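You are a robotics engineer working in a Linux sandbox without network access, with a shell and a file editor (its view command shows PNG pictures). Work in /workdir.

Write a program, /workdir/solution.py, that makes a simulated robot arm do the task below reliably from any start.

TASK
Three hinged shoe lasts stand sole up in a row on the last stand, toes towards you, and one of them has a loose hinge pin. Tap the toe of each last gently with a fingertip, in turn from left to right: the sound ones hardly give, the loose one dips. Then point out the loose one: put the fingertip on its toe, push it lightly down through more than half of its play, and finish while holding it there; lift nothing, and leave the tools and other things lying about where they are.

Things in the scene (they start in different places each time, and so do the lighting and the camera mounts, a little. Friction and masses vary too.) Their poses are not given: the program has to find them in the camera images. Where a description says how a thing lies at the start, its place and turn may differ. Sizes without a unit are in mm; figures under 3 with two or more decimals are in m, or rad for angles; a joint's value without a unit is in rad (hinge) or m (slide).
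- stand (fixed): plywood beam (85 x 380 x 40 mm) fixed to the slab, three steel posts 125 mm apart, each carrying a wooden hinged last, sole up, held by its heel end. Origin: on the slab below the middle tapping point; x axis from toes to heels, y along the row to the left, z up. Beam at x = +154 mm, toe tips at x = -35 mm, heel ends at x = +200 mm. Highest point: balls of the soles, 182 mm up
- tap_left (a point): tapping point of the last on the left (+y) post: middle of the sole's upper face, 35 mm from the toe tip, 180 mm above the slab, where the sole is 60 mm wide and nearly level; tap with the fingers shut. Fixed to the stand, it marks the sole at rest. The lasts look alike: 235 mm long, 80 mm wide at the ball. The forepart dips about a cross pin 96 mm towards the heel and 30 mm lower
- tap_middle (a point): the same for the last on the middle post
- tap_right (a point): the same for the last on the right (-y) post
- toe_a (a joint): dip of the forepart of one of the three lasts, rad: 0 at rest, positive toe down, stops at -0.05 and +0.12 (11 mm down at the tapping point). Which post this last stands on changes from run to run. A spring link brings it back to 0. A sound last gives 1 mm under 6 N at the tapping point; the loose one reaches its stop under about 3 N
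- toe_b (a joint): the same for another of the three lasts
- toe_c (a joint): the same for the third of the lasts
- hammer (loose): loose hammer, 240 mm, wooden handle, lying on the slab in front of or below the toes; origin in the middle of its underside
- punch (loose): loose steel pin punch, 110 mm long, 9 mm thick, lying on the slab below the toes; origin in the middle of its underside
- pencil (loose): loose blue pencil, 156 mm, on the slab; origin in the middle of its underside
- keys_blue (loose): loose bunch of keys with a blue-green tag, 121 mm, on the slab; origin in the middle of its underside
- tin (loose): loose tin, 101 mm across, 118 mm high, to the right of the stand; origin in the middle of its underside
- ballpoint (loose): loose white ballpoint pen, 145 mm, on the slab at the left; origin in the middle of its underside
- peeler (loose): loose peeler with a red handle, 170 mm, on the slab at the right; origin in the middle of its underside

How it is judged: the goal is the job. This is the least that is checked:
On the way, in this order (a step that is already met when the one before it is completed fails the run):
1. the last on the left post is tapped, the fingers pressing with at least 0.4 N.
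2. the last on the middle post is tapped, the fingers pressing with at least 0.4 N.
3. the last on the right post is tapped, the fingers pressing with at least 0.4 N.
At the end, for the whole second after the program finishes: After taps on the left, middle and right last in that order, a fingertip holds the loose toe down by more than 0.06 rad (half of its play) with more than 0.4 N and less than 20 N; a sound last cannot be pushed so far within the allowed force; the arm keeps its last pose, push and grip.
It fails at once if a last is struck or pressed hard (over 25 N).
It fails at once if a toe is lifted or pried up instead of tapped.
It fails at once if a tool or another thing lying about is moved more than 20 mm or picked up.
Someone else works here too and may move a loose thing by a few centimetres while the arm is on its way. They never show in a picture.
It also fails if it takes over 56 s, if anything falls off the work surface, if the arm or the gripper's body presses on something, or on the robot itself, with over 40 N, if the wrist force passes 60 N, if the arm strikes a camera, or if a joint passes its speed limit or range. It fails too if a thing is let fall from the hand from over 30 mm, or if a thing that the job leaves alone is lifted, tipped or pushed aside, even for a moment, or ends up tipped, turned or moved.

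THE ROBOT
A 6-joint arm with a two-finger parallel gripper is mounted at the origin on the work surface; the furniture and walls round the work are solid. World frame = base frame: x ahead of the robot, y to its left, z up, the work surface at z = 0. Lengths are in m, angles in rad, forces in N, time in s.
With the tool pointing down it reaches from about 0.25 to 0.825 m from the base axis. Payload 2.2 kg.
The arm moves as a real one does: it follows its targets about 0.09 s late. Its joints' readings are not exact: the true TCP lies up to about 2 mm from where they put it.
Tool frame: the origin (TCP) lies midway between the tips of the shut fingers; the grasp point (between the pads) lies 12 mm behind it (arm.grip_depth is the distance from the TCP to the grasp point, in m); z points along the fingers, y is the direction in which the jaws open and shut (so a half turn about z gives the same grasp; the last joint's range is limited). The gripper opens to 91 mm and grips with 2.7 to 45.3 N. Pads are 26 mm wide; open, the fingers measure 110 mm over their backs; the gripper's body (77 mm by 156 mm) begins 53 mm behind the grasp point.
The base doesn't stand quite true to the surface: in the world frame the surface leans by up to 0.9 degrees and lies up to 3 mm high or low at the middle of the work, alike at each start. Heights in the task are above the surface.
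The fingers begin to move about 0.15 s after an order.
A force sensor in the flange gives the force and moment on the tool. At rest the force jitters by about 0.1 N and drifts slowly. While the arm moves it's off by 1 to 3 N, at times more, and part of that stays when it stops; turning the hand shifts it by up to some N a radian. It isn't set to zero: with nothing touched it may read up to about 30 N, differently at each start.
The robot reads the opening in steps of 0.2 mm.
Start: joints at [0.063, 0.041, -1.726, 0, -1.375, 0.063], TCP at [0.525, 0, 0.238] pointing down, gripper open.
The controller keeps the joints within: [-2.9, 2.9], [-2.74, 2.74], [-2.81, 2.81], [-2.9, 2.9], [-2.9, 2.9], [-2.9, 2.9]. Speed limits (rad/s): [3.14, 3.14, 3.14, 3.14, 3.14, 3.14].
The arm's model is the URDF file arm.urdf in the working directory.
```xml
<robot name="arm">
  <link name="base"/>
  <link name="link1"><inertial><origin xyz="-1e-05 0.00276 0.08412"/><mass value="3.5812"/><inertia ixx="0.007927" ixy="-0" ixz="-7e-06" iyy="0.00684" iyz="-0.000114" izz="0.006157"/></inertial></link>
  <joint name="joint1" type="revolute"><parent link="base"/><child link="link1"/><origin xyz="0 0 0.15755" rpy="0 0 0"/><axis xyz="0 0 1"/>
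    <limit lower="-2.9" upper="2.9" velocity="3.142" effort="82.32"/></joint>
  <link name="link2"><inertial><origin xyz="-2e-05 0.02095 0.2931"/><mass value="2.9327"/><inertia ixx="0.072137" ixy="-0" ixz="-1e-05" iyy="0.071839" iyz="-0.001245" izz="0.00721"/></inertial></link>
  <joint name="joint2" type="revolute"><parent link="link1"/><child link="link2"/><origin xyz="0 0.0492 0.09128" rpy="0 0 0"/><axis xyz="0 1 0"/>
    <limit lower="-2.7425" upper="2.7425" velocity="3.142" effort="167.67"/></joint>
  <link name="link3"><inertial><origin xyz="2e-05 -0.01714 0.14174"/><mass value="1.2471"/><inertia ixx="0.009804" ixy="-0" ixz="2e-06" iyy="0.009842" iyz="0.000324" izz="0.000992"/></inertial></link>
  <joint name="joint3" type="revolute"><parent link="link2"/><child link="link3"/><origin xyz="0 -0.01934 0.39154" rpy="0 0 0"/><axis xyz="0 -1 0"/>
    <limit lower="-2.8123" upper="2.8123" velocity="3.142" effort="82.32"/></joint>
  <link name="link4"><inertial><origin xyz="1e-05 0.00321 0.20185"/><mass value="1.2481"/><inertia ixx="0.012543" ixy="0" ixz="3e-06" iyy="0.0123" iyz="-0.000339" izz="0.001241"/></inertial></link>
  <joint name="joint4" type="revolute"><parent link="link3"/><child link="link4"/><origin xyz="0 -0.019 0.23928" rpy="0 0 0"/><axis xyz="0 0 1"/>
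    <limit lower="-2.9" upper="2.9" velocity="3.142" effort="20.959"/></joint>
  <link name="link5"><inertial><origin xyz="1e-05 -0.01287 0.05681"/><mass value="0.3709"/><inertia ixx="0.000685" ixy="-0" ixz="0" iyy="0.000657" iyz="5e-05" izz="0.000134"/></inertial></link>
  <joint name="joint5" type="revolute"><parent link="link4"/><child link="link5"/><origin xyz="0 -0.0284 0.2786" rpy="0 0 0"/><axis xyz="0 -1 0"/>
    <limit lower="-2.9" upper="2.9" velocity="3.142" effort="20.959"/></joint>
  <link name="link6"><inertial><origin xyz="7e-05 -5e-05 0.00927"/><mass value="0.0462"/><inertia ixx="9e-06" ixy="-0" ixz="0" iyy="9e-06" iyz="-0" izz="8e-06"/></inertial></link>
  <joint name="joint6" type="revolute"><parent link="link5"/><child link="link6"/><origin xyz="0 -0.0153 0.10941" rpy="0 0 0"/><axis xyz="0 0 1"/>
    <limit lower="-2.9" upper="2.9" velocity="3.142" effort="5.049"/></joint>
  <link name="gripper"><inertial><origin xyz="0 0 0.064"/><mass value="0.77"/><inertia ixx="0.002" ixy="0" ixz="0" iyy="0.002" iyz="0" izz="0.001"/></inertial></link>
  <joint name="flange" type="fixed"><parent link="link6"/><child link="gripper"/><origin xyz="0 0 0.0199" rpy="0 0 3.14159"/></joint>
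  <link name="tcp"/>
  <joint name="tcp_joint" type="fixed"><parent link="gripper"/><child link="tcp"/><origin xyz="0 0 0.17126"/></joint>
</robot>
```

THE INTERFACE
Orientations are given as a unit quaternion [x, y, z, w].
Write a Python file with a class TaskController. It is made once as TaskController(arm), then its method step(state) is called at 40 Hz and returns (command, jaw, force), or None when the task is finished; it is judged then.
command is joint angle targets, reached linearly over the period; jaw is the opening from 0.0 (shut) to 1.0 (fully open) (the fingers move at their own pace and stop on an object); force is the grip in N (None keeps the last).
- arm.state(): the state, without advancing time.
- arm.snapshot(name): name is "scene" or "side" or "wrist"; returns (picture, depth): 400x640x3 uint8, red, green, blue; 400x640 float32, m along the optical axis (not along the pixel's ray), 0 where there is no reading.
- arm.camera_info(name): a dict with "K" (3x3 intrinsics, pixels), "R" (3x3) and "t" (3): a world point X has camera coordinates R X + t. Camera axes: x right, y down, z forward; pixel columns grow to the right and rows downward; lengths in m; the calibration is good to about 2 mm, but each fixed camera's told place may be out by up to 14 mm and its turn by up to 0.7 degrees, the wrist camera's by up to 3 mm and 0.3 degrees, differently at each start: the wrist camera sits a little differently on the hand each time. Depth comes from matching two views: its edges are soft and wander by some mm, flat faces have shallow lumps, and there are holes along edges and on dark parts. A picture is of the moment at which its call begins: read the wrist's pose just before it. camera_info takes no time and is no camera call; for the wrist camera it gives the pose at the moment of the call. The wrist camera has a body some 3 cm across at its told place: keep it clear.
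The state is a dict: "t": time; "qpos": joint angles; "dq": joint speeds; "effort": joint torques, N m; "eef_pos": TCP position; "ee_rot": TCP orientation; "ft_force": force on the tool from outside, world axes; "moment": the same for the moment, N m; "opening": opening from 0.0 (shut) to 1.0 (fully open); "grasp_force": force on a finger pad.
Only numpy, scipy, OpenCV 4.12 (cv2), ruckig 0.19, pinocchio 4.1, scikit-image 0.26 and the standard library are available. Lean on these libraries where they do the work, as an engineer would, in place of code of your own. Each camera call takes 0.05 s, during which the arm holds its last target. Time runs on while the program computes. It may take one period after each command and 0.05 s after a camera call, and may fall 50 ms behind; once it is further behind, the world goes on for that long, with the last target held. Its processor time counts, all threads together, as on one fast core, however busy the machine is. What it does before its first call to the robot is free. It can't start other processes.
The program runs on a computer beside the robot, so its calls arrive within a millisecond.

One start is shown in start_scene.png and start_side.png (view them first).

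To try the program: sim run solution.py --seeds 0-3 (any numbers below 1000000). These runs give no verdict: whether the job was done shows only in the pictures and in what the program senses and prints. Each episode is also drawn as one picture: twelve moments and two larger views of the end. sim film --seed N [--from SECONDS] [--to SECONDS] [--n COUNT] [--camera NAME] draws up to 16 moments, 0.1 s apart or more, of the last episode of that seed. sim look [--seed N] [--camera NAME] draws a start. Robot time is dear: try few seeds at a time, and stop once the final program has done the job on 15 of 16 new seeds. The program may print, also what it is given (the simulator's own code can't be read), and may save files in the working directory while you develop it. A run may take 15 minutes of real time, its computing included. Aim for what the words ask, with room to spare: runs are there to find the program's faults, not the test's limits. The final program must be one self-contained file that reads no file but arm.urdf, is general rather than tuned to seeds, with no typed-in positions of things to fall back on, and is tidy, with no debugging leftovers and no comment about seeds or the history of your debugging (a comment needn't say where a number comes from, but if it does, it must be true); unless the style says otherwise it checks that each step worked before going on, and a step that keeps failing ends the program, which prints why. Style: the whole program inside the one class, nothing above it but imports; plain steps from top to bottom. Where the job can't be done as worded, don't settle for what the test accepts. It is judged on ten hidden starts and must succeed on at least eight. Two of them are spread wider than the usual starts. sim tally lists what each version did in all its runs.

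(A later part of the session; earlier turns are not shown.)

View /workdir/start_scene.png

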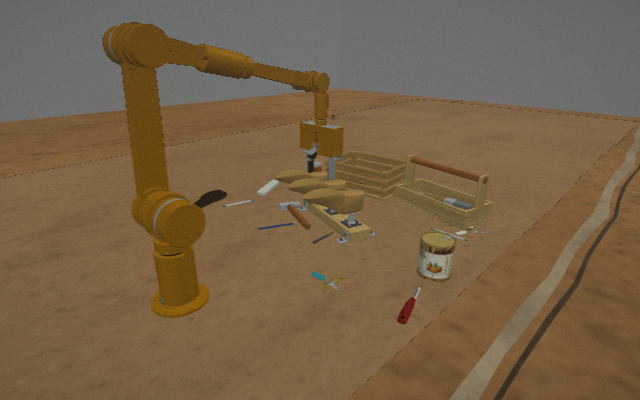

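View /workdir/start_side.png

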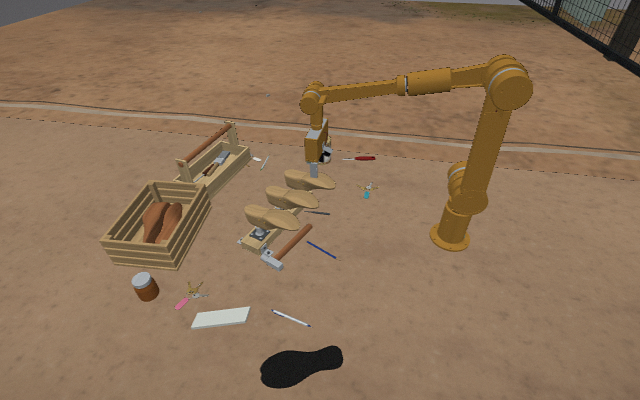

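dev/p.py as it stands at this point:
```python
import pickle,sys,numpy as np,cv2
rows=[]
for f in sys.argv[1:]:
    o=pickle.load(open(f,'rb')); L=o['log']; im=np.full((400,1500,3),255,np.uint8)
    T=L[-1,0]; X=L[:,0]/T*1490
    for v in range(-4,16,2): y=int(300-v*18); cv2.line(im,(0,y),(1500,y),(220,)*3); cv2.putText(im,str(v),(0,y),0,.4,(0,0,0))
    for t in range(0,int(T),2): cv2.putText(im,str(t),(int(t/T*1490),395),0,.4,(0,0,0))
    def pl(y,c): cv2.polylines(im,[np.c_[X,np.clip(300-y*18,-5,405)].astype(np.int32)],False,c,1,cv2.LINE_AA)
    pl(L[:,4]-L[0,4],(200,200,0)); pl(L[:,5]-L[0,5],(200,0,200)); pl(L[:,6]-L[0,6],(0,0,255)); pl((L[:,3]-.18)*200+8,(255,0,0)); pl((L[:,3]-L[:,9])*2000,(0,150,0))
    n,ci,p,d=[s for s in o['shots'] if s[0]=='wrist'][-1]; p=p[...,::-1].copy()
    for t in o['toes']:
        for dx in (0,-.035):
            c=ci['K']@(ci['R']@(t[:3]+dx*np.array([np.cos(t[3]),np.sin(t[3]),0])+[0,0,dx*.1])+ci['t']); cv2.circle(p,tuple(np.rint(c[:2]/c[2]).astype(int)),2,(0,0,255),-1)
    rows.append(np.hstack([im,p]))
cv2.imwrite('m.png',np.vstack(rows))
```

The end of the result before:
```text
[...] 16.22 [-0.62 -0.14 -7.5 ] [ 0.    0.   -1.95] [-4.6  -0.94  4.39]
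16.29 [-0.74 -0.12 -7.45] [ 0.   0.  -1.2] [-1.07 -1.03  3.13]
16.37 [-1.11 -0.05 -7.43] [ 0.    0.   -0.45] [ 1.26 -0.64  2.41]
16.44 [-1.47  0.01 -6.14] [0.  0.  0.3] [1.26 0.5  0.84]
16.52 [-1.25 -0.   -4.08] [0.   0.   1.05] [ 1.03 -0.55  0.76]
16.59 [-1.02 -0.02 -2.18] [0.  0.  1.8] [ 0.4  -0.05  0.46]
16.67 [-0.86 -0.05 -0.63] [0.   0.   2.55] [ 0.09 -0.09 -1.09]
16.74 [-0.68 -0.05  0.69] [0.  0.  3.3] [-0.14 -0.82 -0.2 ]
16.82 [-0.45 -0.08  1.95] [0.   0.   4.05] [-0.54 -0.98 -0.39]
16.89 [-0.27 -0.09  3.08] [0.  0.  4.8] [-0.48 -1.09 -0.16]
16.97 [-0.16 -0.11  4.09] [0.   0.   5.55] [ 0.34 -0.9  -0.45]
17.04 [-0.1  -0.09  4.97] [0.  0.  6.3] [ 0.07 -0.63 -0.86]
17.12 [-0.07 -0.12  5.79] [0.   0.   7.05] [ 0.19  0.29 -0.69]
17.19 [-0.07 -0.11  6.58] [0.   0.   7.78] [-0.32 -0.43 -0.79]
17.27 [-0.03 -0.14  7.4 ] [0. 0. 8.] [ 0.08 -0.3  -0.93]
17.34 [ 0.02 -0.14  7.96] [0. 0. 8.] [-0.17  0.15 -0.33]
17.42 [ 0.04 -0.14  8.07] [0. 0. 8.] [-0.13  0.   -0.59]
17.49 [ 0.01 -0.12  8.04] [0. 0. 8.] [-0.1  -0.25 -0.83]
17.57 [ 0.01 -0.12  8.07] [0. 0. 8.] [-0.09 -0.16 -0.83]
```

```bash
cd /workdir; cat > solution.py <<'E'
from collections import deque

import cv2
import numpy as np
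import pinocchio as pin
from ruckig import InputParameter, Ruckig, Synchronization, Trajectory
from scipy.spatial.transform import Rotation


class TaskController:
    """Taps three shoe lasts from left to right, then holds the loose toe down.

    A pose is (x, y, z, yaw) with the fingers shut and pointing down; a toe is the
    pose at its tapping point. Steps that take time are generators of arm commands.
    """

    class Failure(Exception):
        """A step did not work; the message says why."""

    DT = 0.025
    TRIES = 3

    # The stand, in its own frame (m).
    NAMES = ("left", "middle", "right")
    PITCH = 0.125
    POSTS = (PITCH, 0.0, -PITCH)
    TOE_TIP = -0.035
    HEEL_END = 0.200
    SOLE_HEIGHT = 0.180
    SOLE_WIDTH = 0.060
    PLAY = 0.011
    SWING = 0.030 / 0.096  # a dipping toe also moves forward by this share of its dip

    # The motions (m, m/s, N).
    LOOK_HEIGHT = 0.42
    CLEARANCE = 0.035  # above a sole, for travel
    STANDOFF = 0.009  # above a sole, where the slow push begins
    DEEPEST = 0.020  # below a sole, where a tap gives up
    PUSH_SPEED = 0.005
    TAP_FORCE = 3.5  # a little more than takes the loose toe to its stop
    FELT_FORCE = 1.0  # the least that counts as contact
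    BUMP_FORCE = 15.0
    HOLD_DIP = 0.8 * PLAY

    def __init__(self, arm):
        cv2.setNumThreads(1)
        self.arm = arm
        self.model = pin.buildModelFromUrdf("arm.urdf")
        self.data = self.model.createData()
        self.tcp = self.model.getFrameId("tcp")
        self.state = arm.state()
        self.forces = deque([self.state["ft_force"]], maxlen=10)
        self.joints = np.array(self.state["qpos"])
        x_axis = Rotation.from_quat(self.state["ee_rot"]).apply([1, 0, 0])
        self.target = np.append(self.state["eef_pos"], np.arctan2(x_axis[1], x_axis[0]))
        self.script = self.job()

    def step(self, state):
        self.state = state
        self.forces.append(state["ft_force"])
        try:
            return next(self.script, None)
        except self.Failure as why:
            print(f"Stopped: {why}")
            return None

    # ---- The job ----

    def job(self):
        # 1. Shut the fingers and rise out of the cameras' way.
        yield from self.move([*self.target[:2], self.LOOK_HEIGHT, self.target[3]])
        yield from self.attempt(self.shut_fingers)

        # 2. Find the three tapping points.
        toes = yield from self.attempt(self.find_toes)

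        # 3. Tap them from left to right and see which one dips.
        loose, rest = yield from self.attempt(self.find_loose, toes)

        # 4. Point out the loose one, and finish holding it down.
        dip, force = yield from self.attempt(self.hold_down, rest)
        print(f"Holding the {self.NAMES[loose]} toe {dip * 1e3:.1f} mm down with {force:.1f} N")

    def attempt(self, action, *args):
        """Runs a step until it works, TRIES times at the most."""
        for _ in range(self.TRIES - 1):
            try:
                return (yield from action(*args))
            except self.Failure as why:
                print(f"Trying again: {why}")
            height = max(self.target[2], self.SOLE_HEIGHT + 1.5 * self.CLEARANCE)
            yield from self.move([*self.target[:2], height, self.target[3]], guarded=False)
        return (yield from action(*args))

    def shut_fingers(self):
        yield from self.wait(0.2)
        if self.state["opening"] > 0.03:
            raise self.Failure("the fingers did not shut")

    def find_toes(self):
        origin, yaw = self.locate_stand()
        yield from self.move([*origin, self.LOOK_HEIGHT, yaw])
        yield from self.wait(0.3)
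        return self.measure_toes(origin, yaw)

    def find_loose(self, toes):
        """Taps each toe; returns the loose one's index and its pose at rest."""
        sinks = []
        for name, toe in zip(self.NAMES, toes):
            sink, force = yield from self.attempt(self.tap, toe)
            print(f"Tapped the {name} toe with {force:.1f} N, {sink * 1e3:.1f} mm below where it was seen")
            sinks.append(sink)
        least, second, most = np.sort(sinks)
        if most - second < 0.4 * self.PLAY or second - least > 0.3 * self.PLAY:
            raise self.Failure("no single toe dipped clearly more than the other two")
        loose = int(np.argmax(sinks))
        # The sound toes hardly give, so their sink is the camera's error in height.
        return loose, toes[loose] - [0, 0, (least + second) / 2, 0]

    def tap(self, toe):
        """One tap; returns how far below the toe's seen height it ended, and its force."""
        zero = yield from self.hover(toe)
        height = self.STANDOFF
        while self.force(2)[2] - zero < self.TAP_FORCE:
            height -= self.PUSH_SPEED * self.DT
            if height < -self.DEEPEST:
                raise self.Failure("the fingertip met no toe")
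            yield self.command(self.above(toe, height))
        sink = toe[2] - self.state["eef_pos"][2]
        yield from self.wait(0.15)
        pressed = self.force(4)[2]
        yield from self.move(self.above(toe, self.CLEARANCE), speed=0.08)
        force = pressed - self.force(4)[2]
        if min(force, pressed - zero) < 2 * self.FELT_FORCE:
            raise self.Failure("the tap was not felt")
        return sink, force

    def hold_down(self, toe):
        """Pushes the toe through most of its play; returns the dip and the force."""
        zero = yield from self.hover(toe)
        yield from self.move(self.above(toe, -self.HOLD_DIP), speed=self.PUSH_SPEED)
        yield from self.wait(0.6)
        dip, force = toe[2] - self.state["eef_pos"][2], self.force()[2] - zero
        if dip < 0.65 * self.PLAY or not self.FELT_FORCE < force < 2 * self.TAP_FORCE:
            raise self.Failure(f"the toe is not held lightly down ({dip * 1e3:.1f} mm, {force:.1f} N)")
        return dip, force

    def hover(self, toe):
        """Comes to rest just above a toe; returns the upward force read in free air."""
        yield from self.move(self.above(toe, self.CLEARANCE))
        yield from self.move(self.above(toe, self.STANDOFF), speed=0.04)
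        yield from self.wait(0.4)
        return self.force()[2]

    def above(self, toe, height):
        """A pose on the line along which the toe swings, so the fingertip does not drag."""
        return toe + height * np.array([self.SWING * np.cos(toe[3]), self.SWING * np.sin(toe[3]), 1, 0])

    # ---- Seeing ----

    def cloud(self, camera):
        """World points seen by a camera, and the height of each above the slab."""
        info = self.arm.camera_info(camera)
        _, depth = self.arm.snapshot(camera)
        rows, cols = np.nonzero(depth > 0)
        rays = np.column_stack([cols, rows, np.ones(len(rows))]) @ np.linalg.inv(info["K"]).T
        points = (rays * depth[rows, cols, None] - info["t"]) @ info["R"]
        reach = np.hypot(points[:, 0], points[:, 1])
        points = points[(points[:, 0] > 0) & (reach > 0.15) & (reach < 1.0)]
        basis = np.column_stack([points[:, :2], np.ones(len(points))])
        height = points[:, 2]
        for band in (0.05, 0.015, 0.006):
            slab = np.flatnonzero(np.abs(height) < band)[::10]
            if len(slab) < 100:
                raise self.Failure(f"the {camera} camera does not see the slab")
            plane = np.linalg.lstsq(basis[slab], points[slab, 2], rcond=None)[0]
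            height = points[:, 2] - basis @ plane
        return points, height

    def locate_stand(self):
        """Rough origin and yaw: a row of three soles matched to the fixed cameras' depth."""
        cell, half = 0.005, 60
        corner = np.array([-0.2, -1.0])
        seen = np.zeros((280, 400), np.float32)
        for camera in ("side", "scene"):
            points, height = self.cloud(camera)
            soles = points[(height > self.SOLE_HEIGHT - 0.03) & (height < self.SOLE_HEIGHT + 0.02)]
            i, j = ((soles[:, :2] - corner) // cell).astype(int).T
            seen[i, j] = 1
        seen = cv2.morphologyEx(seen, cv2.MORPH_CLOSE, np.ones((3, 3), np.uint8))

        dx, dy = np.mgrid[-half:half + 1, -half:half + 1] * cell
        matches = []
        for yaw in np.radians(np.arange(-81, 82, 3)):
            x = dx * np.cos(yaw) + dy * np.sin(yaw)
            y = dy * np.cos(yaw) - dx * np.sin(yaw)
            row = np.zeros(x.shape, np.float32)
            for post in self.POSTS:  # an oval forepart and a straight heel part each
                row[np.hypot((x - self.TOE_TIP - 0.070) / 0.070, (y - post) / 0.040) < 1] = 1
                row[(x > 0) & (x < self.HEEL_END) & (np.abs(y - post) < 0.027)] = 1
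            around = cv2.dilate(row, np.ones((13, 13), np.uint8)) - row
            scores = cv2.matchTemplate(seen, row / row.sum() - around / around.sum(), cv2.TM_CCORR)
            _, score, _, (j, i) = cv2.minMaxLoc(scores)
            matches.append((score, i, j, yaw))
        score, i, j, yaw = max(matches)
        if score < 0.4:
            raise self.Failure("the fixed cameras show no row of three lasts")
        return corner + (np.array([i, j]) + half + 0.5) * cell, yaw

    def measure_toes(self, origin, yaw):
        """The tapping points, left to right, from the soles' outlines in the wrist camera."""
        points, height = self.cloud("wrist")
        points = points[np.abs(height - self.SOLE_HEIGHT) < 0.012]
        for _ in range(2):  # the second pass works in the frame that the first has corrected
            turn = Rotation.from_euler("z", yaw)
            local = turn.inv().apply(points - [*origin, 0])
            found = np.array([self.measure_sole(local, post) for post in self.POSTS])
            taps, widths = turn.apply(found[:, :3]) + [*origin, 0], found[:, 3]
            row = taps[0] - taps[2]
            origin, yaw = taps[:, :2].mean(axis=0), np.arctan2(-row[0], row[1])
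        even = origin + np.outer(self.POSTS, [-np.sin(yaw), np.cos(yaw)])
        if np.abs(taps[:, :2] - even).max() > 0.006 or np.abs(widths - self.SOLE_WIDTH).max() > 0.012:
            raise self.Failure("the toes in the wrist camera do not fit the stand's sizes")
        return np.column_stack([even, taps[:, 2], np.full(3, yaw)])

    def measure_sole(self, local, post):
        """One sole's tapping point (x, y, z) in the stand's frame, and its width there."""
        sole = local[(np.abs(local[:, 1] - post) < self.PITCH / 2) & (np.abs(local[:, 0]) < 0.08)]
        if len(sole) < 1000:
            raise self.Failure("a toe is missing in the wrist camera")
        x = np.percentile(sole[:, 0], 0.2) - self.TOE_TIP
        across = sole[np.abs(sole[:, 0] - x) < 0.008]
        if len(across) < 100:
            raise self.Failure("a toe is unclear in the wrist camera")
        right, left = np.percentile(across[:, 1], [2, 98])
        y = (left + right) / 2
        middle = across[np.argsort(np.abs(across[:, 1] - y))[:len(across) // 3]]
        return x, y, np.median(middle[:, 2]), left - right

    # ---- Moving and feeling ----

    def force(self, readings=10):
        """The mean of the latest force readings."""
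        return np.mean(list(self.forces)[-readings:], axis=0)

    def move(self, goal, speed=0.25, guarded=True):
        """Goes straight to a pose and waits for the arm to arrive there."""
        plan = InputParameter(4)
        plan.current_position = list(self.target)
        plan.target_position = list(goal)
        plan.max_velocity = [speed] * 3 + [1.0]
        plan.max_acceleration = [0.6] * 3 + [2.5]
        plan.max_jerk = [4.0] * 3 + [15.0]
        plan.synchronization = Synchronization.Phase
        path = Trajectory(4)
        Ruckig(4).calculate(plan, path)
        before = self.force()
        for t in np.arange(self.DT, path.duration + 2.0, self.DT):
            yield self.command(path.at_time(min(t, path.duration))[0])
            if guarded and np.linalg.norm(self.force(2) - before) > self.BUMP_FORCE:
                raise self.Failure("the hand bumped into something")
            if t >= path.duration and np.linalg.norm(self.state["eef_pos"] - self.target[:3]) < 0.002:
                return
        raise self.Failure(f"the arm did not arrive at {np.round(goal, 3)}")

    def wait(self, seconds):
        for _ in range(round(seconds / self.DT)):
            yield self.joints, 0.0, None

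    def command(self, pose):
        """The arm command for a pose near the last one, by Newton's method."""
        rotation = Rotation.from_euler("xz", [np.pi, pose[3]]).as_matrix()
        q = self.joints
        for _ in range(10):
            pin.framesForwardKinematics(self.model, self.data, q)
            frame = self.data.oMf[self.tcp]
            error = np.append(pose[:3] - frame.translation, pin.log3(rotation @ frame.rotation.T))
            if np.linalg.norm(error) < 1e-6:
                if np.any(np.abs(q - self.joints) > 0.8 * self.model.velocityLimit * self.DT):
                    break
                self.joints, self.target = q, np.array(pose)
                return q, 0.0, None
            jacobian = pin.computeFrameJacobian(self.model, self.data, q, self.tcp, pin.LOCAL_WORLD_ALIGNED)
            q = q + np.linalg.solve(jacobian, error)
        raise self.Failure(f"the pose {np.round(pose, 3)} is out of reach")
E
cat > dev/wrap.txt <<'E'

import pickle, time
_Base = TaskController
class _Spy:
    def __init__(s, a): s.a=a; s.shots=[]
    def __getattr__(s, n): return getattr(s.a, n)
    def snapshot(s, n):
        ci=s.a.camera_info(n); r=s.a.snapshot(n); s.shots.append((n,ci,*r)); return r
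class TaskController(_Base):
    def __init__(s, arm):
        s.log=[]; super().__init__(_Spy(arm))
    def measure_toes(s,o,y):
        s.toes=super().measure_toes(o,y); print('coarse',o.round(3),round(y,2),'fine',s.toes[1].round(3)); return s.toes
    def job(s):
        yield from super().job()
        yield from s.wait(1.2)
        s.end=(s.arm.a.camera_info('wrist'),*s.arm.a.snapshot('wrist'))
    def step(s, st):
        r=super().step(st)
        s.log.append([st['t'],*st['eef_pos'],*st['ft_force'],*s.target,*st['moment'],st['opening']])
        if r is None:
            n=f'dev/l_{time.time_ns()}.pk'; print(n)
            pickle.dump(dict(log=np.array(s.log),shots=s.arm.shots,toes=getattr(s,'toes',None),end=getattr(s,'end',None)),open(n,'wb'))
        return r
E
cat > dev/ang.py <<'E'
import pickle,sys,numpy as np
from scipy.spatial.transform import Rotation as Ro
def cloud(ci,d):
    v,u=np.nonzero(d>0); z=d[v,u]; K=ci['K']
    return (np.c_[(u-K[0,2])/K[0,0]*z,(v-K[1,2])/K[1,1]*z,z]-ci['t'])@ci['R']
for f in sys.argv[1:]:
    o=pickle.load(open(f,'rb')); T=o['toes']; t=T[np.argmin(np.linalg.norm(T[:,:3]-o['log'][-1,1:4],axis=1))]
    _,ci,_,d=[s for s in o['shots'] if s[0]=='wrist'][-1]; r=[]
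    for P in (cloud(ci,d),cloud(o['end'][0],o['end'][2])):
        P=Ro.from_euler('z',-t[3]).apply(P-t[:3]); P=P[(abs(P[:,1])<.015)&(P[:,0]>.025)&(P[:,0]<.075)&(abs(P[:,2])<.02)]
        r.append((np.polyfit(P[:,0],P[:,2],1)[0],len(P)) if len(P)>10 else (np.nan,0))
    print(f,'angle by camera %.3f'%(r[1][0]-r[0][0]),r[0][1],r[1][1],'z drift last 1.2s mm %.2f'%(1e3*np.ptp(o['log'][-48:,3])))
E
rm dev/l_*; cat solution.py dev/wrap.txt > dev/w.py; sim run dev/w.py --seeds 0,1,3,5; python3 dev/p.py dev/l_*.pk; python3 dev/ang.py dev/l_*.pk
```

View /workdir/m.png

```text
seed 0: ran (32.35 s, 0.05 s of it while the program computed)
  peaks (forces smoothed over 0.04 s; joint_speed as a share of its limit): {'wrist_N': 6.24, 'joint_speed': 0.18}
  printed:
    coarse [0.438 0.093] 0.26 fine [0.438 0.099 0.185 0.228]
    Tapped the left toe with 4.6 N, 12.7 mm below where it was seen
    Tapped the middle toe with 5.3 N, 3.2 mm below where it was seen
    Tapped the right toe with 6.6 N, 2.2 mm below where it was seen
    Holding the left toe 8.5 mm down with 3.2 N
    dev/l_1799224157543891904.pk
seed 1: ran (31.2 s, 0.05 s of it while the program computed)
  peaks (forces smoothed over 0.04 s; joint_speed as a share of its limit): {'wrist_N': 6.08, 'joint_speed': 0.16}
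  printed:
    coarse [0.542 0.052] 0.26 fine [0.547 0.062 0.183 0.302]
    Tapped the left toe with 4.8 N, 10.5 mm below where it was seen
    Tapped the middle toe with 6.0 N, 0.9 mm below where it was seen
    Tapped the right toe with 5.3 N, 0.7 mm below where it was seen
    Holding the left toe 8.4 mm down with 2.9 N
    dev/l_1799224153995870655.pk
seed 3: ran (32.3 s, 0.05 s of it while the program computed)
  peaks (forces smoothed over 0.04 s; joint_speed as a share of its limit): {'wrist_N': 5.9, 'joint_speed': 0.25}
  printed:
    coarse [0.482 0.062] 0.63 fine [0.486 0.065 0.185 0.614]
    Tapped the left toe with 3.5 N, 11.3 mm below where it was seen
    Tapped the middle toe with 5.8 N, 3.1 mm below where it was seen
    Tapped the right toe with 5.6 N, 3.0 mm below where it was seen
    Holding the left toe 8.3 mm down with 2.6 N
    dev/l_1799224156751103641.pk
seed 5: ran (29.95 s, 0.05 s of it while the program computed)
  peaks (forces smoothed over 0.04 s; joint_speed as a share of its limit): {'wrist_N': 6.07, 'joint_speed': 0.17}
  printed:
    coarse [0.538 0.193] -0.05 fine [ 0.544  0.192  0.183 -0.028]
    Tapped the left toe with 3.7 N, 5.8 mm below where it was seen
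    Tapped the middle toe with 5.6 N, -0.5 mm below where it was seen
    Tapped the right toe with 5.3 N, -1.0 mm below where it was seen
    Holding the left toe 8.3 mm down with 4.0 N
    dev/l_1799224155686127365.pk
seed 0 drawn, picture: /workdir/pics/film_8_0.png
seed 1 drawn, picture: /workdir/pics/film_8_1.png
seed 3 drawn, picture: /workdir/pics/film_8_3.png
seed 5 drawn, picture: /workdir/pics/film_8_5.png
4 run
dev/l_1799224153995870655.pk angle by camera 0.084 1893 12295 z drift last 1.2s mm 0.53
dev/l_1799224155686127365.pk angle by camera 0.093 1900 12022 z drift last 1.2s mm 0.61
dev/l_1799224156751103641.pk angle by camera 0.082 1939 12527 z drift last 1.2s mm 0.52
dev/l_1799224157543891904.pk angle by camera 0.078 1932 12411 z drift last 1.2s mm 0.07
```

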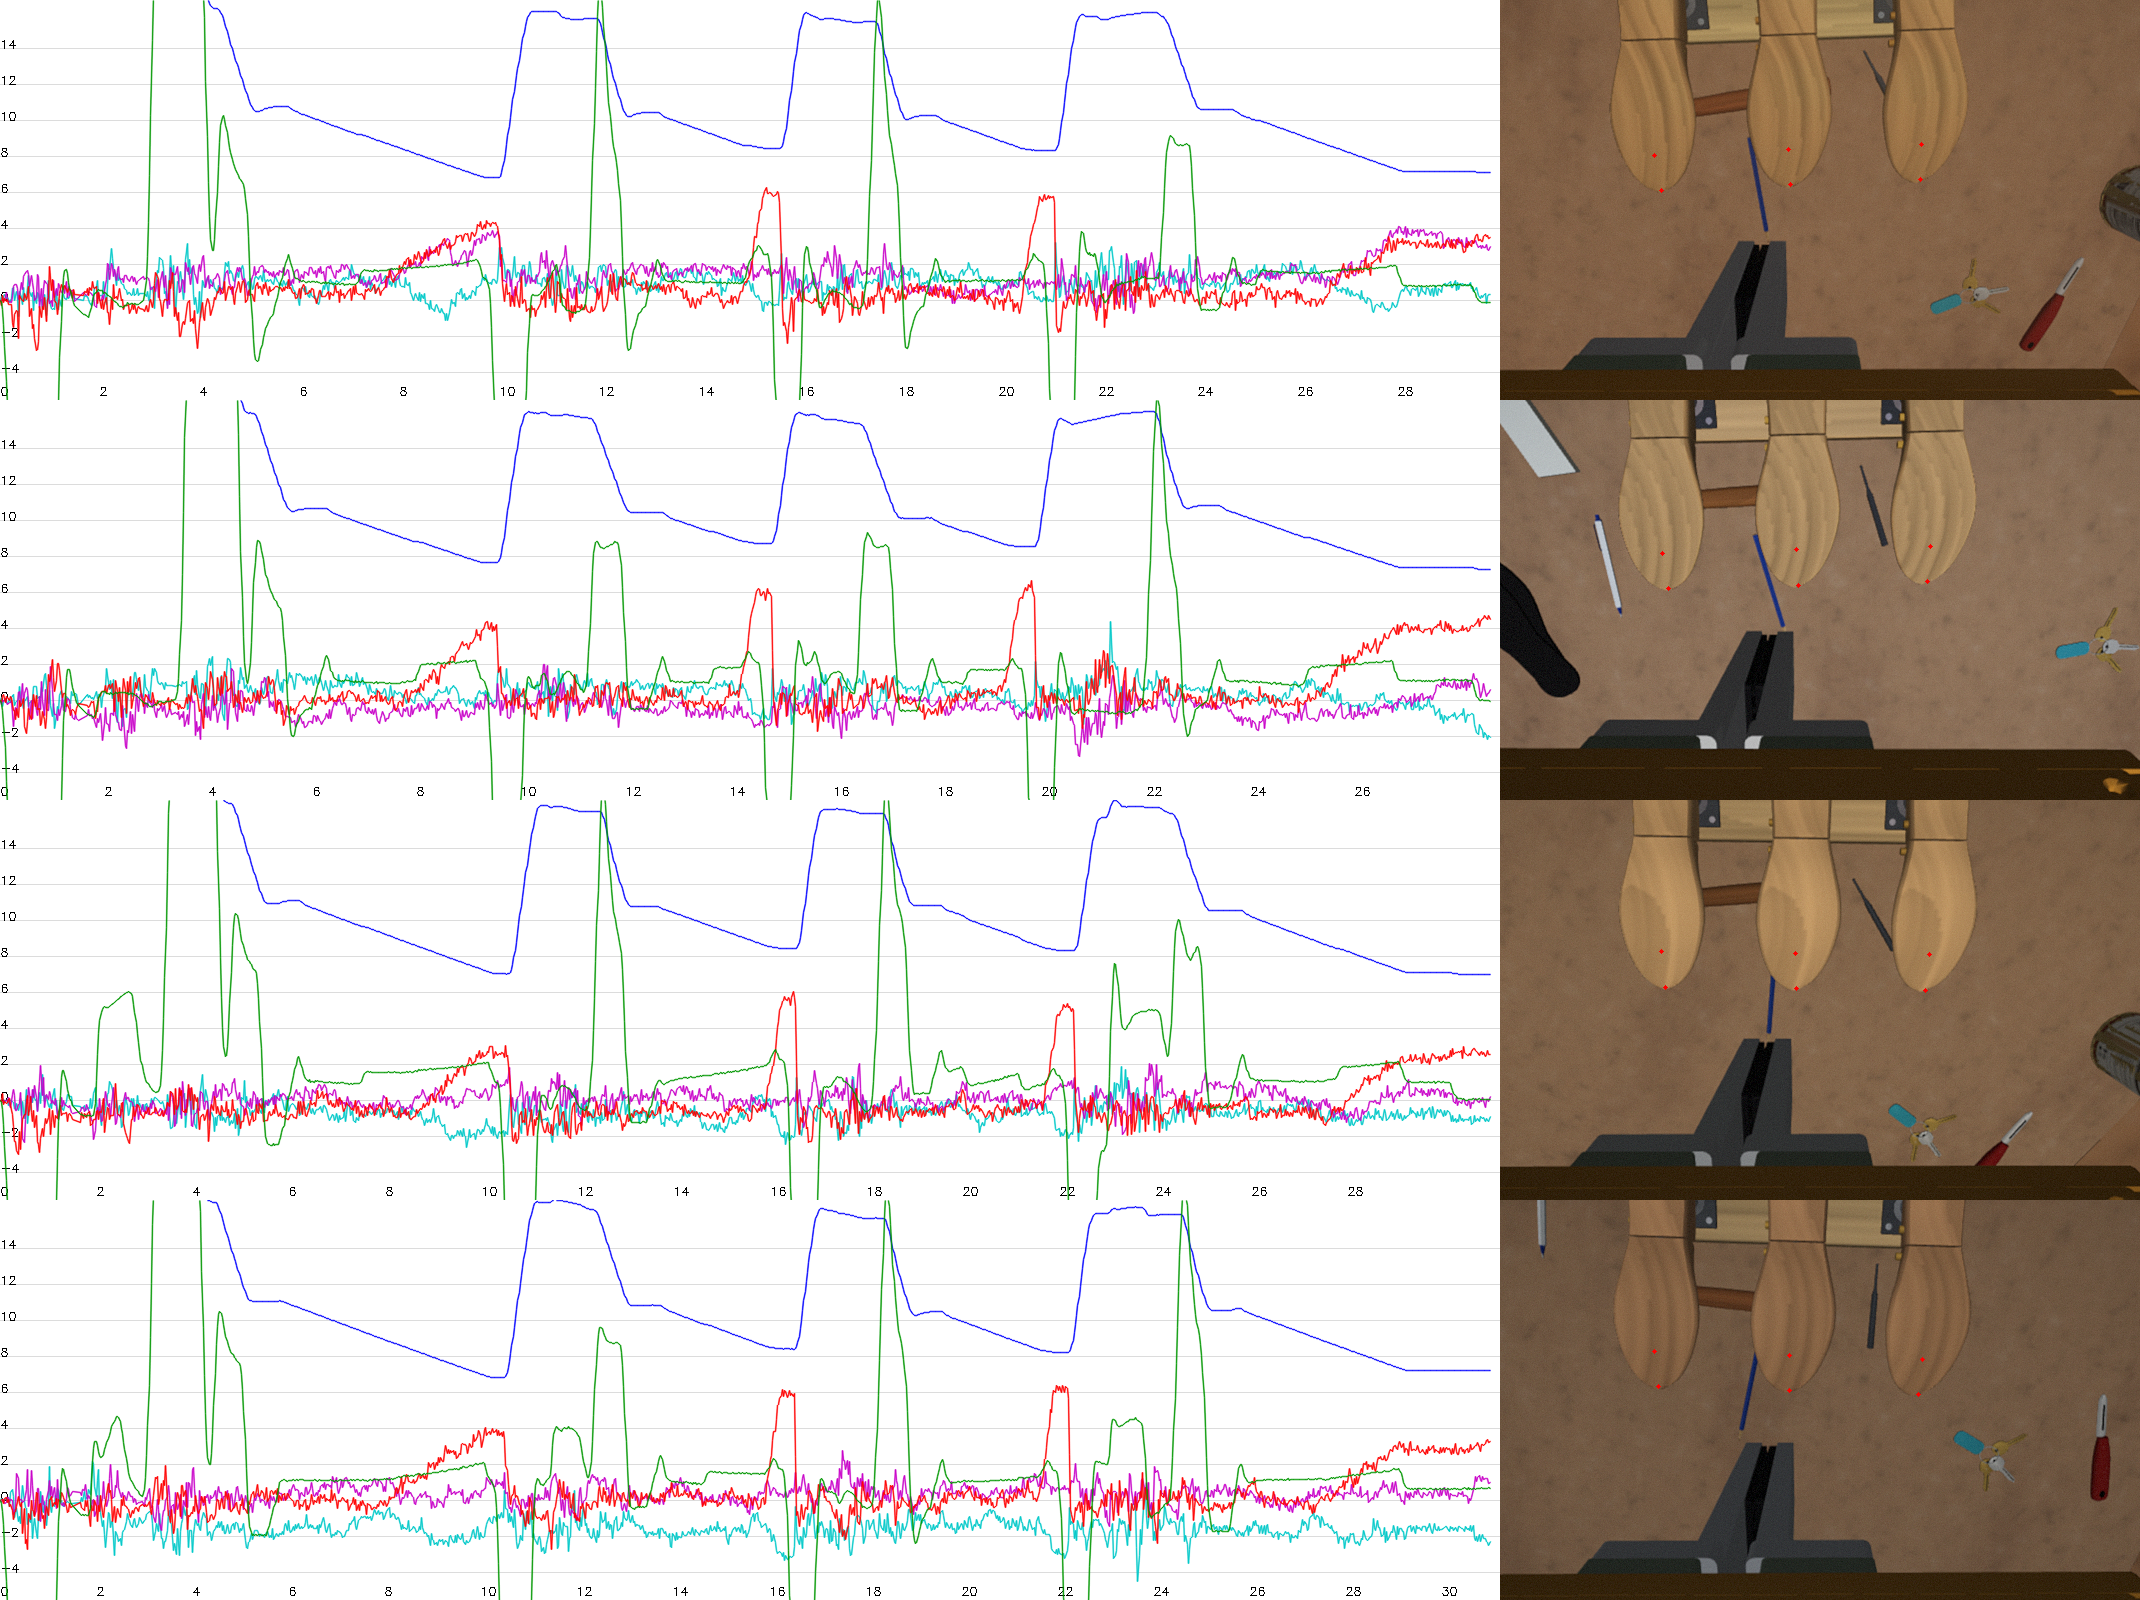

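```bash
cd /workdir; sed -i 's/TAP_FORCE = 3.5  # a little more than takes the loose toe to its stop/TAP_FORCE = 4.5  # enough to take the loose toe through its play/; s/HOLD_DIP = 0.8 \* PLAY/HOLD_DIP = 0.85 * PLAY/' solution.py; sim run solution.py --seeds 100-105
```

```text
seed 100: ran (30.91 s, 0.06 s of it while the program computed)
  peaks (forces smoothed over 0.04 s; joint_speed as a share of its limit): {'wrist_N': 7.33, 'joint_speed': 0.23}
  printed:
    Tapped the left toe with 3.4 N, 11.0 mm below where it was seen
    Tapped the middle toe with 6.5 N, 2.2 mm below where it was seen
    Tapped the right toe with 6.4 N, 2.2 mm below where it was seen
    Holding the left toe 9.2 mm down with 3.7 N
seed 101: ran (30.76 s, 0.06 s of it while the program computed)
  peaks (forces smoothed over 0.04 s; joint_speed as a share of its limit): {'wrist_N': 6.91, 'joint_speed': 0.27}
  printed:
    Tapped the left toe with 7.0 N, 3.0 mm below where it was seen
    Tapped the middle toe with 6.4 N, 12.0 mm below where it was seen
    Tapped the right toe with 6.0 N, 2.3 mm below where it was seen
    Holding the middle toe 9.0 mm down with 3.6 N
seed 102: ran (27.8 s, 0.05 s of it while the program computed)
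  peaks (forces smoothed over 0.04 s; joint_speed as a share of its limit): {'wrist_N': 7.07, 'joint_speed': 0.16}
  printed:
    Tapped the left toe with 5.5 N, -0.1 mm below where it was seen
    Tapped the middle toe with 6.3 N, -0.4 mm below where it was seen
    Tapped the right toe with 7.1 N, 9.0 mm below where it was seen
    Holding the right toe 8.8 mm down with 3.7 N
seed 103: ran (30.27 s, 0.07 s of it while the program computed)
  peaks (forces smoothed over 0.04 s; joint_speed as a share of its limit): {'wrist_N': 7.52, 'joint_speed': 0.16}
  printed:
    Tapped the left toe with 6.2 N, 2.3 mm below where it was seen
    Tapped the middle toe with 5.9 N, 11.7 mm below where it was seen
    Tapped the right toe with 6.3 N, 2.2 mm below where it was seen
    Holding the middle toe 8.8 mm down with 3.6 N
seed 104: ran (29.4 s, 0.05 s of it while the program computed)
  peaks (forces smoothed over 0.04 s; joint_speed as a share of its limit): {'wrist_N': 6.9, 'joint_speed': 0.16}
  printed:
    Tapped the left toe with 5.7 N, 1.8 mm below where it was seen
    Tapped the middle toe with 6.3 N, 2.2 mm below where it was seen
    Tapped the right toe with 6.3 N, 11.2 mm below where it was seen
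    Holding the right toe 8.9 mm down with 3.3 N
seed 105: ran (30.97 s)
  peaks (forces smoothed over 0.04 s; joint_speed as a share of its limit): {'wrist_N': 8.11, 'joint_speed': 0.16}
  printed:
    Tapped the left toe with 7.7 N, 12.1 mm below where it was seen
    Tapped the middle toe with 5.2 N, 2.3 mm below where it was seen
    Tapped the right toe with 6.7 N, 1.8 mm below where it was seen
    Holding the left toe 9.3 mm down with 4.0 N
seed 100 drawn, picture: /workdir/pics/film_14_100.png
seed 101 drawn, picture: /workdir/pics/film_14_101.png
seed 102 drawn, picture: /workdir/pics/film_14_102.png
seed 103 drawn, picture: /workdir/pics/film_14_103.png
seed 104 drawn, picture: /workdir/pics/film_14_104.png
seed 105 drawn, picture: /workdir/pics/film_14_105.png
6 run
```

View /workdir/pics/film_14_101.png

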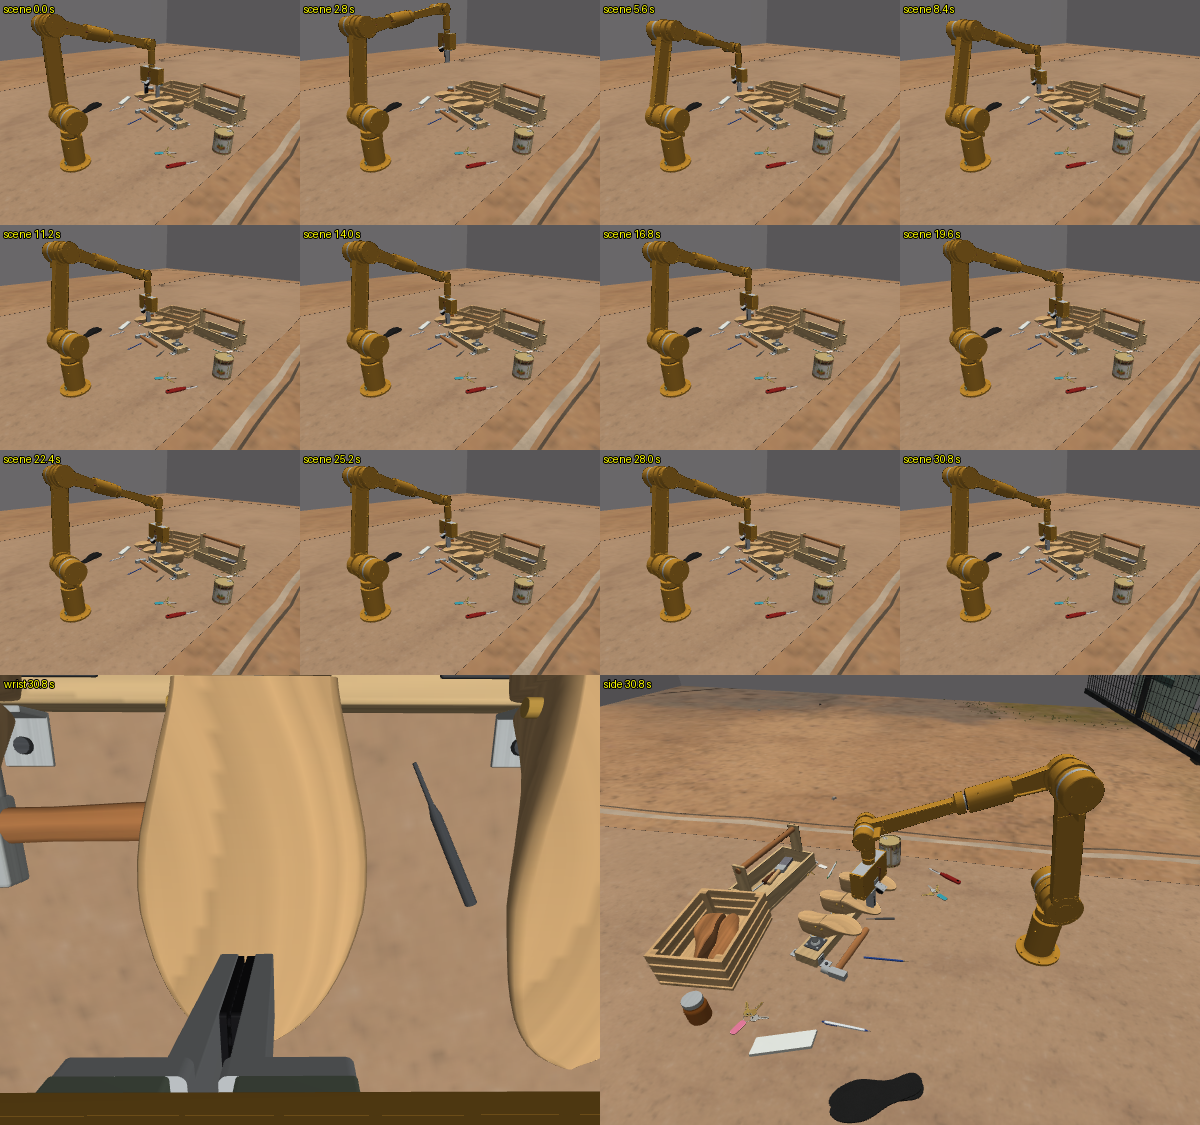

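```bash
cd /workdir; sim run solution.py --seeds 106-115 | grep -v drawn; sim tally; python3 -c "
import cv2,glob,numpy as np
im=[cv2.resize(cv2.imread(glob.glob(f'pics/film_*_{s}.png')[0])[675:],(600,225),interpolation=cv2.INTER_AREA) for s in range(100,116)]
cv2.imwrite('m.png',np.vstack([np.hstack(im[i:i+4]) for i in range(0,16,4)]))"
```

View /workdir/m.png

```text
seed 106: ran (31.78 s, 0.06 s of it while the program computed)
  peaks (forces smoothed over 0.04 s; joint_speed as a share of its limit): {'wrist_N': 7.43, 'joint_speed': 0.23}
  printed:
    Tapped the left toe with 7.7 N, 13.1 mm below where it was seen
    Tapped the middle toe with 7.4 N, 3.3 mm below where it was seen
    Tapped the right toe with 6.4 N, 2.9 mm below where it was seen
    Holding the left toe 9.3 mm down with 5.0 N
seed 107: ran (28.91 s, 0.06 s of it while the program computed)
  peaks (forces smoothed over 0.04 s; joint_speed as a share of its limit): {'wrist_N': 7.86, 'joint_speed': 0.16}
  printed:
    Tapped the left toe with 5.4 N, 0.7 mm below where it was seen
    Tapped the middle toe with 8.1 N, 9.6 mm below where it was seen
    Tapped the right toe with 6.2 N, -0.2 mm below where it was seen
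    Holding the middle toe 9.3 mm down with 4.8 N
seed 108: ran (29.45 s, 0.05 s of it while the program computed)
  peaks (forces smoothed over 0.04 s; joint_speed as a share of its limit): {'wrist_N': 7.17, 'joint_speed': 0.31}
  printed:
    Tapped the left toe with 6.2 N, 0.5 mm below where it was seen
    Tapped the middle toe with 6.9 N, 10.0 mm below where it was seen
    Tapped the right toe with 7.3 N, 0.4 mm below where it was seen
    Holding the middle toe 9.3 mm down with 3.5 N
seed 109: ran (31.32 s, 0.05 s of it while the program computed)
  peaks (forces smoothed over 0.04 s; joint_speed as a share of its limit): {'wrist_N': 7.65, 'joint_speed': 0.16}
  printed:
    Tapped the left toe with 6.7 N, 3.7 mm below where it was seen
    Tapped the middle toe with 6.4 N, 13.3 mm below where it was seen
    Tapped the right toe with 5.9 N, 3.8 mm below where it was seen
    Holding the middle toe 9.3 mm down with 4.3 N
seed 110: ran (30.68 s, 0.06 s of it while the program computed)
  peaks (forces smoothed over 0.04 s; joint_speed as a share of its limit): {'wrist_N': 7.15, 'joint_speed': 0.16}
  printed:
    Tapped the left toe with 5.6 N, 3.1 mm below where it was seen
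    Tapped the middle toe with 6.8 N, 2.8 mm below where it was seen
    Tapped the right toe with 6.8 N, 11.8 mm below where it was seen
    Holding the right toe 8.6 mm down with 5.0 N
seed 111: ran (29.4 s, 0.05 s of it while the program computed)
  peaks (forces smoothed over 0.04 s; joint_speed as a share of its limit): {'wrist_N': 7.46, 'joint_speed': 0.16}
  printed:
    Tapped the left toe with 6.1 N, 0.5 mm below where it was seen
    Tapped the middle toe with 8.1 N, 9.9 mm below where it was seen
    Tapped the right toe with 6.7 N, 0.3 mm below where it was seen
    Holding the middle toe 8.9 mm down with 3.3 N
seed 112: ran (29.32 s, 0.05 s of it while the program computed)
  peaks (forces smoothed over 0.04 s; joint_speed as a share of its limit): {'wrist_N': 6.97, 'joint_speed': 0.36}
  printed:
    Tapped the left toe with 6.8 N, 2.1 mm below where it was seen
    Tapped the middle toe with 6.6 N, 1.5 mm below where it was seen
    Tapped the right toe with 6.9 N, 10.8 mm below where it was seen
    Holding the right toe 8.9 mm down with 6.5 N
seed 113: ran (44.32 s, 0.07 s of it while the program computed)
  peaks (forces smoothed over 0.04 s; joint_speed as a share of its limit): {'wrist_N': 10.83, 'joint_speed': 0.17}
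  printed:
    Tapped the left toe with 6.3 N, 10.0 mm below where it was seen
    Tapped the middle toe with 6.8 N, 1.9 mm below where it was seen
    Tapped the right toe with 6.3 N, 2.3 mm below where it was seen
    Trying again: the toe is not held lightly down (8.0 mm, 9.5 N)
    Trying again: the toe is not held lightly down (8.0 mm, 9.5 N)
    Stopped: the toe is not held lightly down (8.0 mm, 9.9 N)
seed 114: ran (30.46 s, 0.06 s of it while the program computed)
  peaks (forces smoothed over 0.04 s; joint_speed as a share of its limit): {'wrist_N': 7.68, 'joint_speed': 0.16}
  printed:
    Tapped the left toe with 6.9 N, 11.0 mm below where it was seen
    Tapped the middle toe with 6.4 N, 1.5 mm below where it was seen
    Tapped the right toe with 5.9 N, 1.1 mm below where it was seen
    Holding the left toe 8.9 mm down with 4.0 N
seed 115: ran (25.87 s)
  peaks (forces smoothed over 0.04 s; joint_speed as a share of its limit): {'wrist_N': 6.55, 'joint_speed': 0.16}
  printed:
    Tapped the left toe with 5.3 N, -3.0 mm below where it was seen
    Tapped the middle toe with 3.9 N, 2.9 mm below where it was seen
    Tapped the right toe with 6.3 N, -3.7 mm below where it was seen
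    Holding the middle toe 9.2 mm down with 5.1 N
10 run
version 1, dev/grab.py: 2 runs, on seeds 3,5; peak wrist force 1 N, highest fall 0 mm, largest shift of a thing to be left alone 0 mm
version 2, dev/w.py: 2 runs, on seeds 2-3; peak wrist force 8 N, highest fall 0 mm, largest shift of a thing to be left alone 0 mm
version 3, dev/w.py: 4 runs, on seeds 0-1,3,5; peak wrist force 6 N, highest fall 0 mm, largest shift of a thing to be left alone 0 mm
version 4, solution.py as it stands: 16 runs, on seeds 100-115; peak wrist force 11 N, highest fall 0 mm, largest shift of a thing to be left alone 0 mm
```

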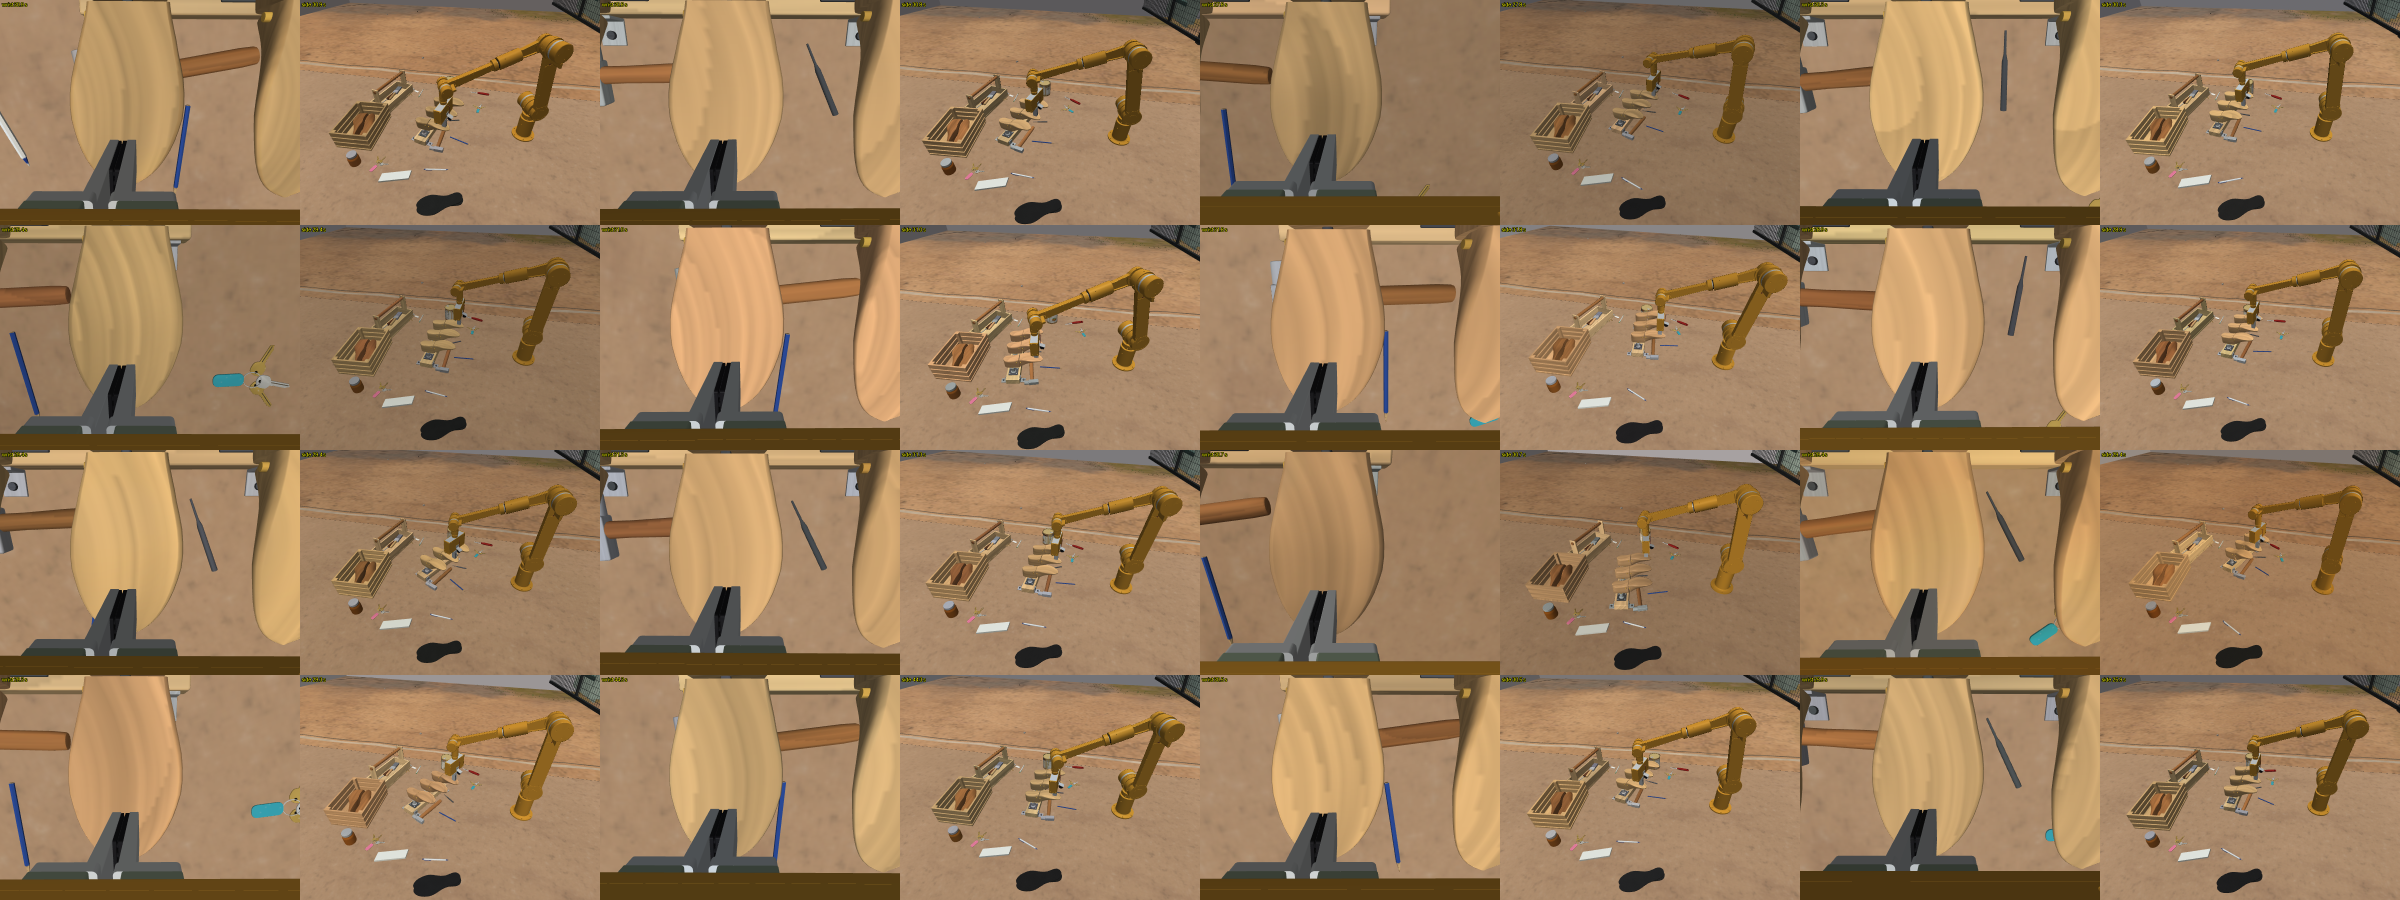

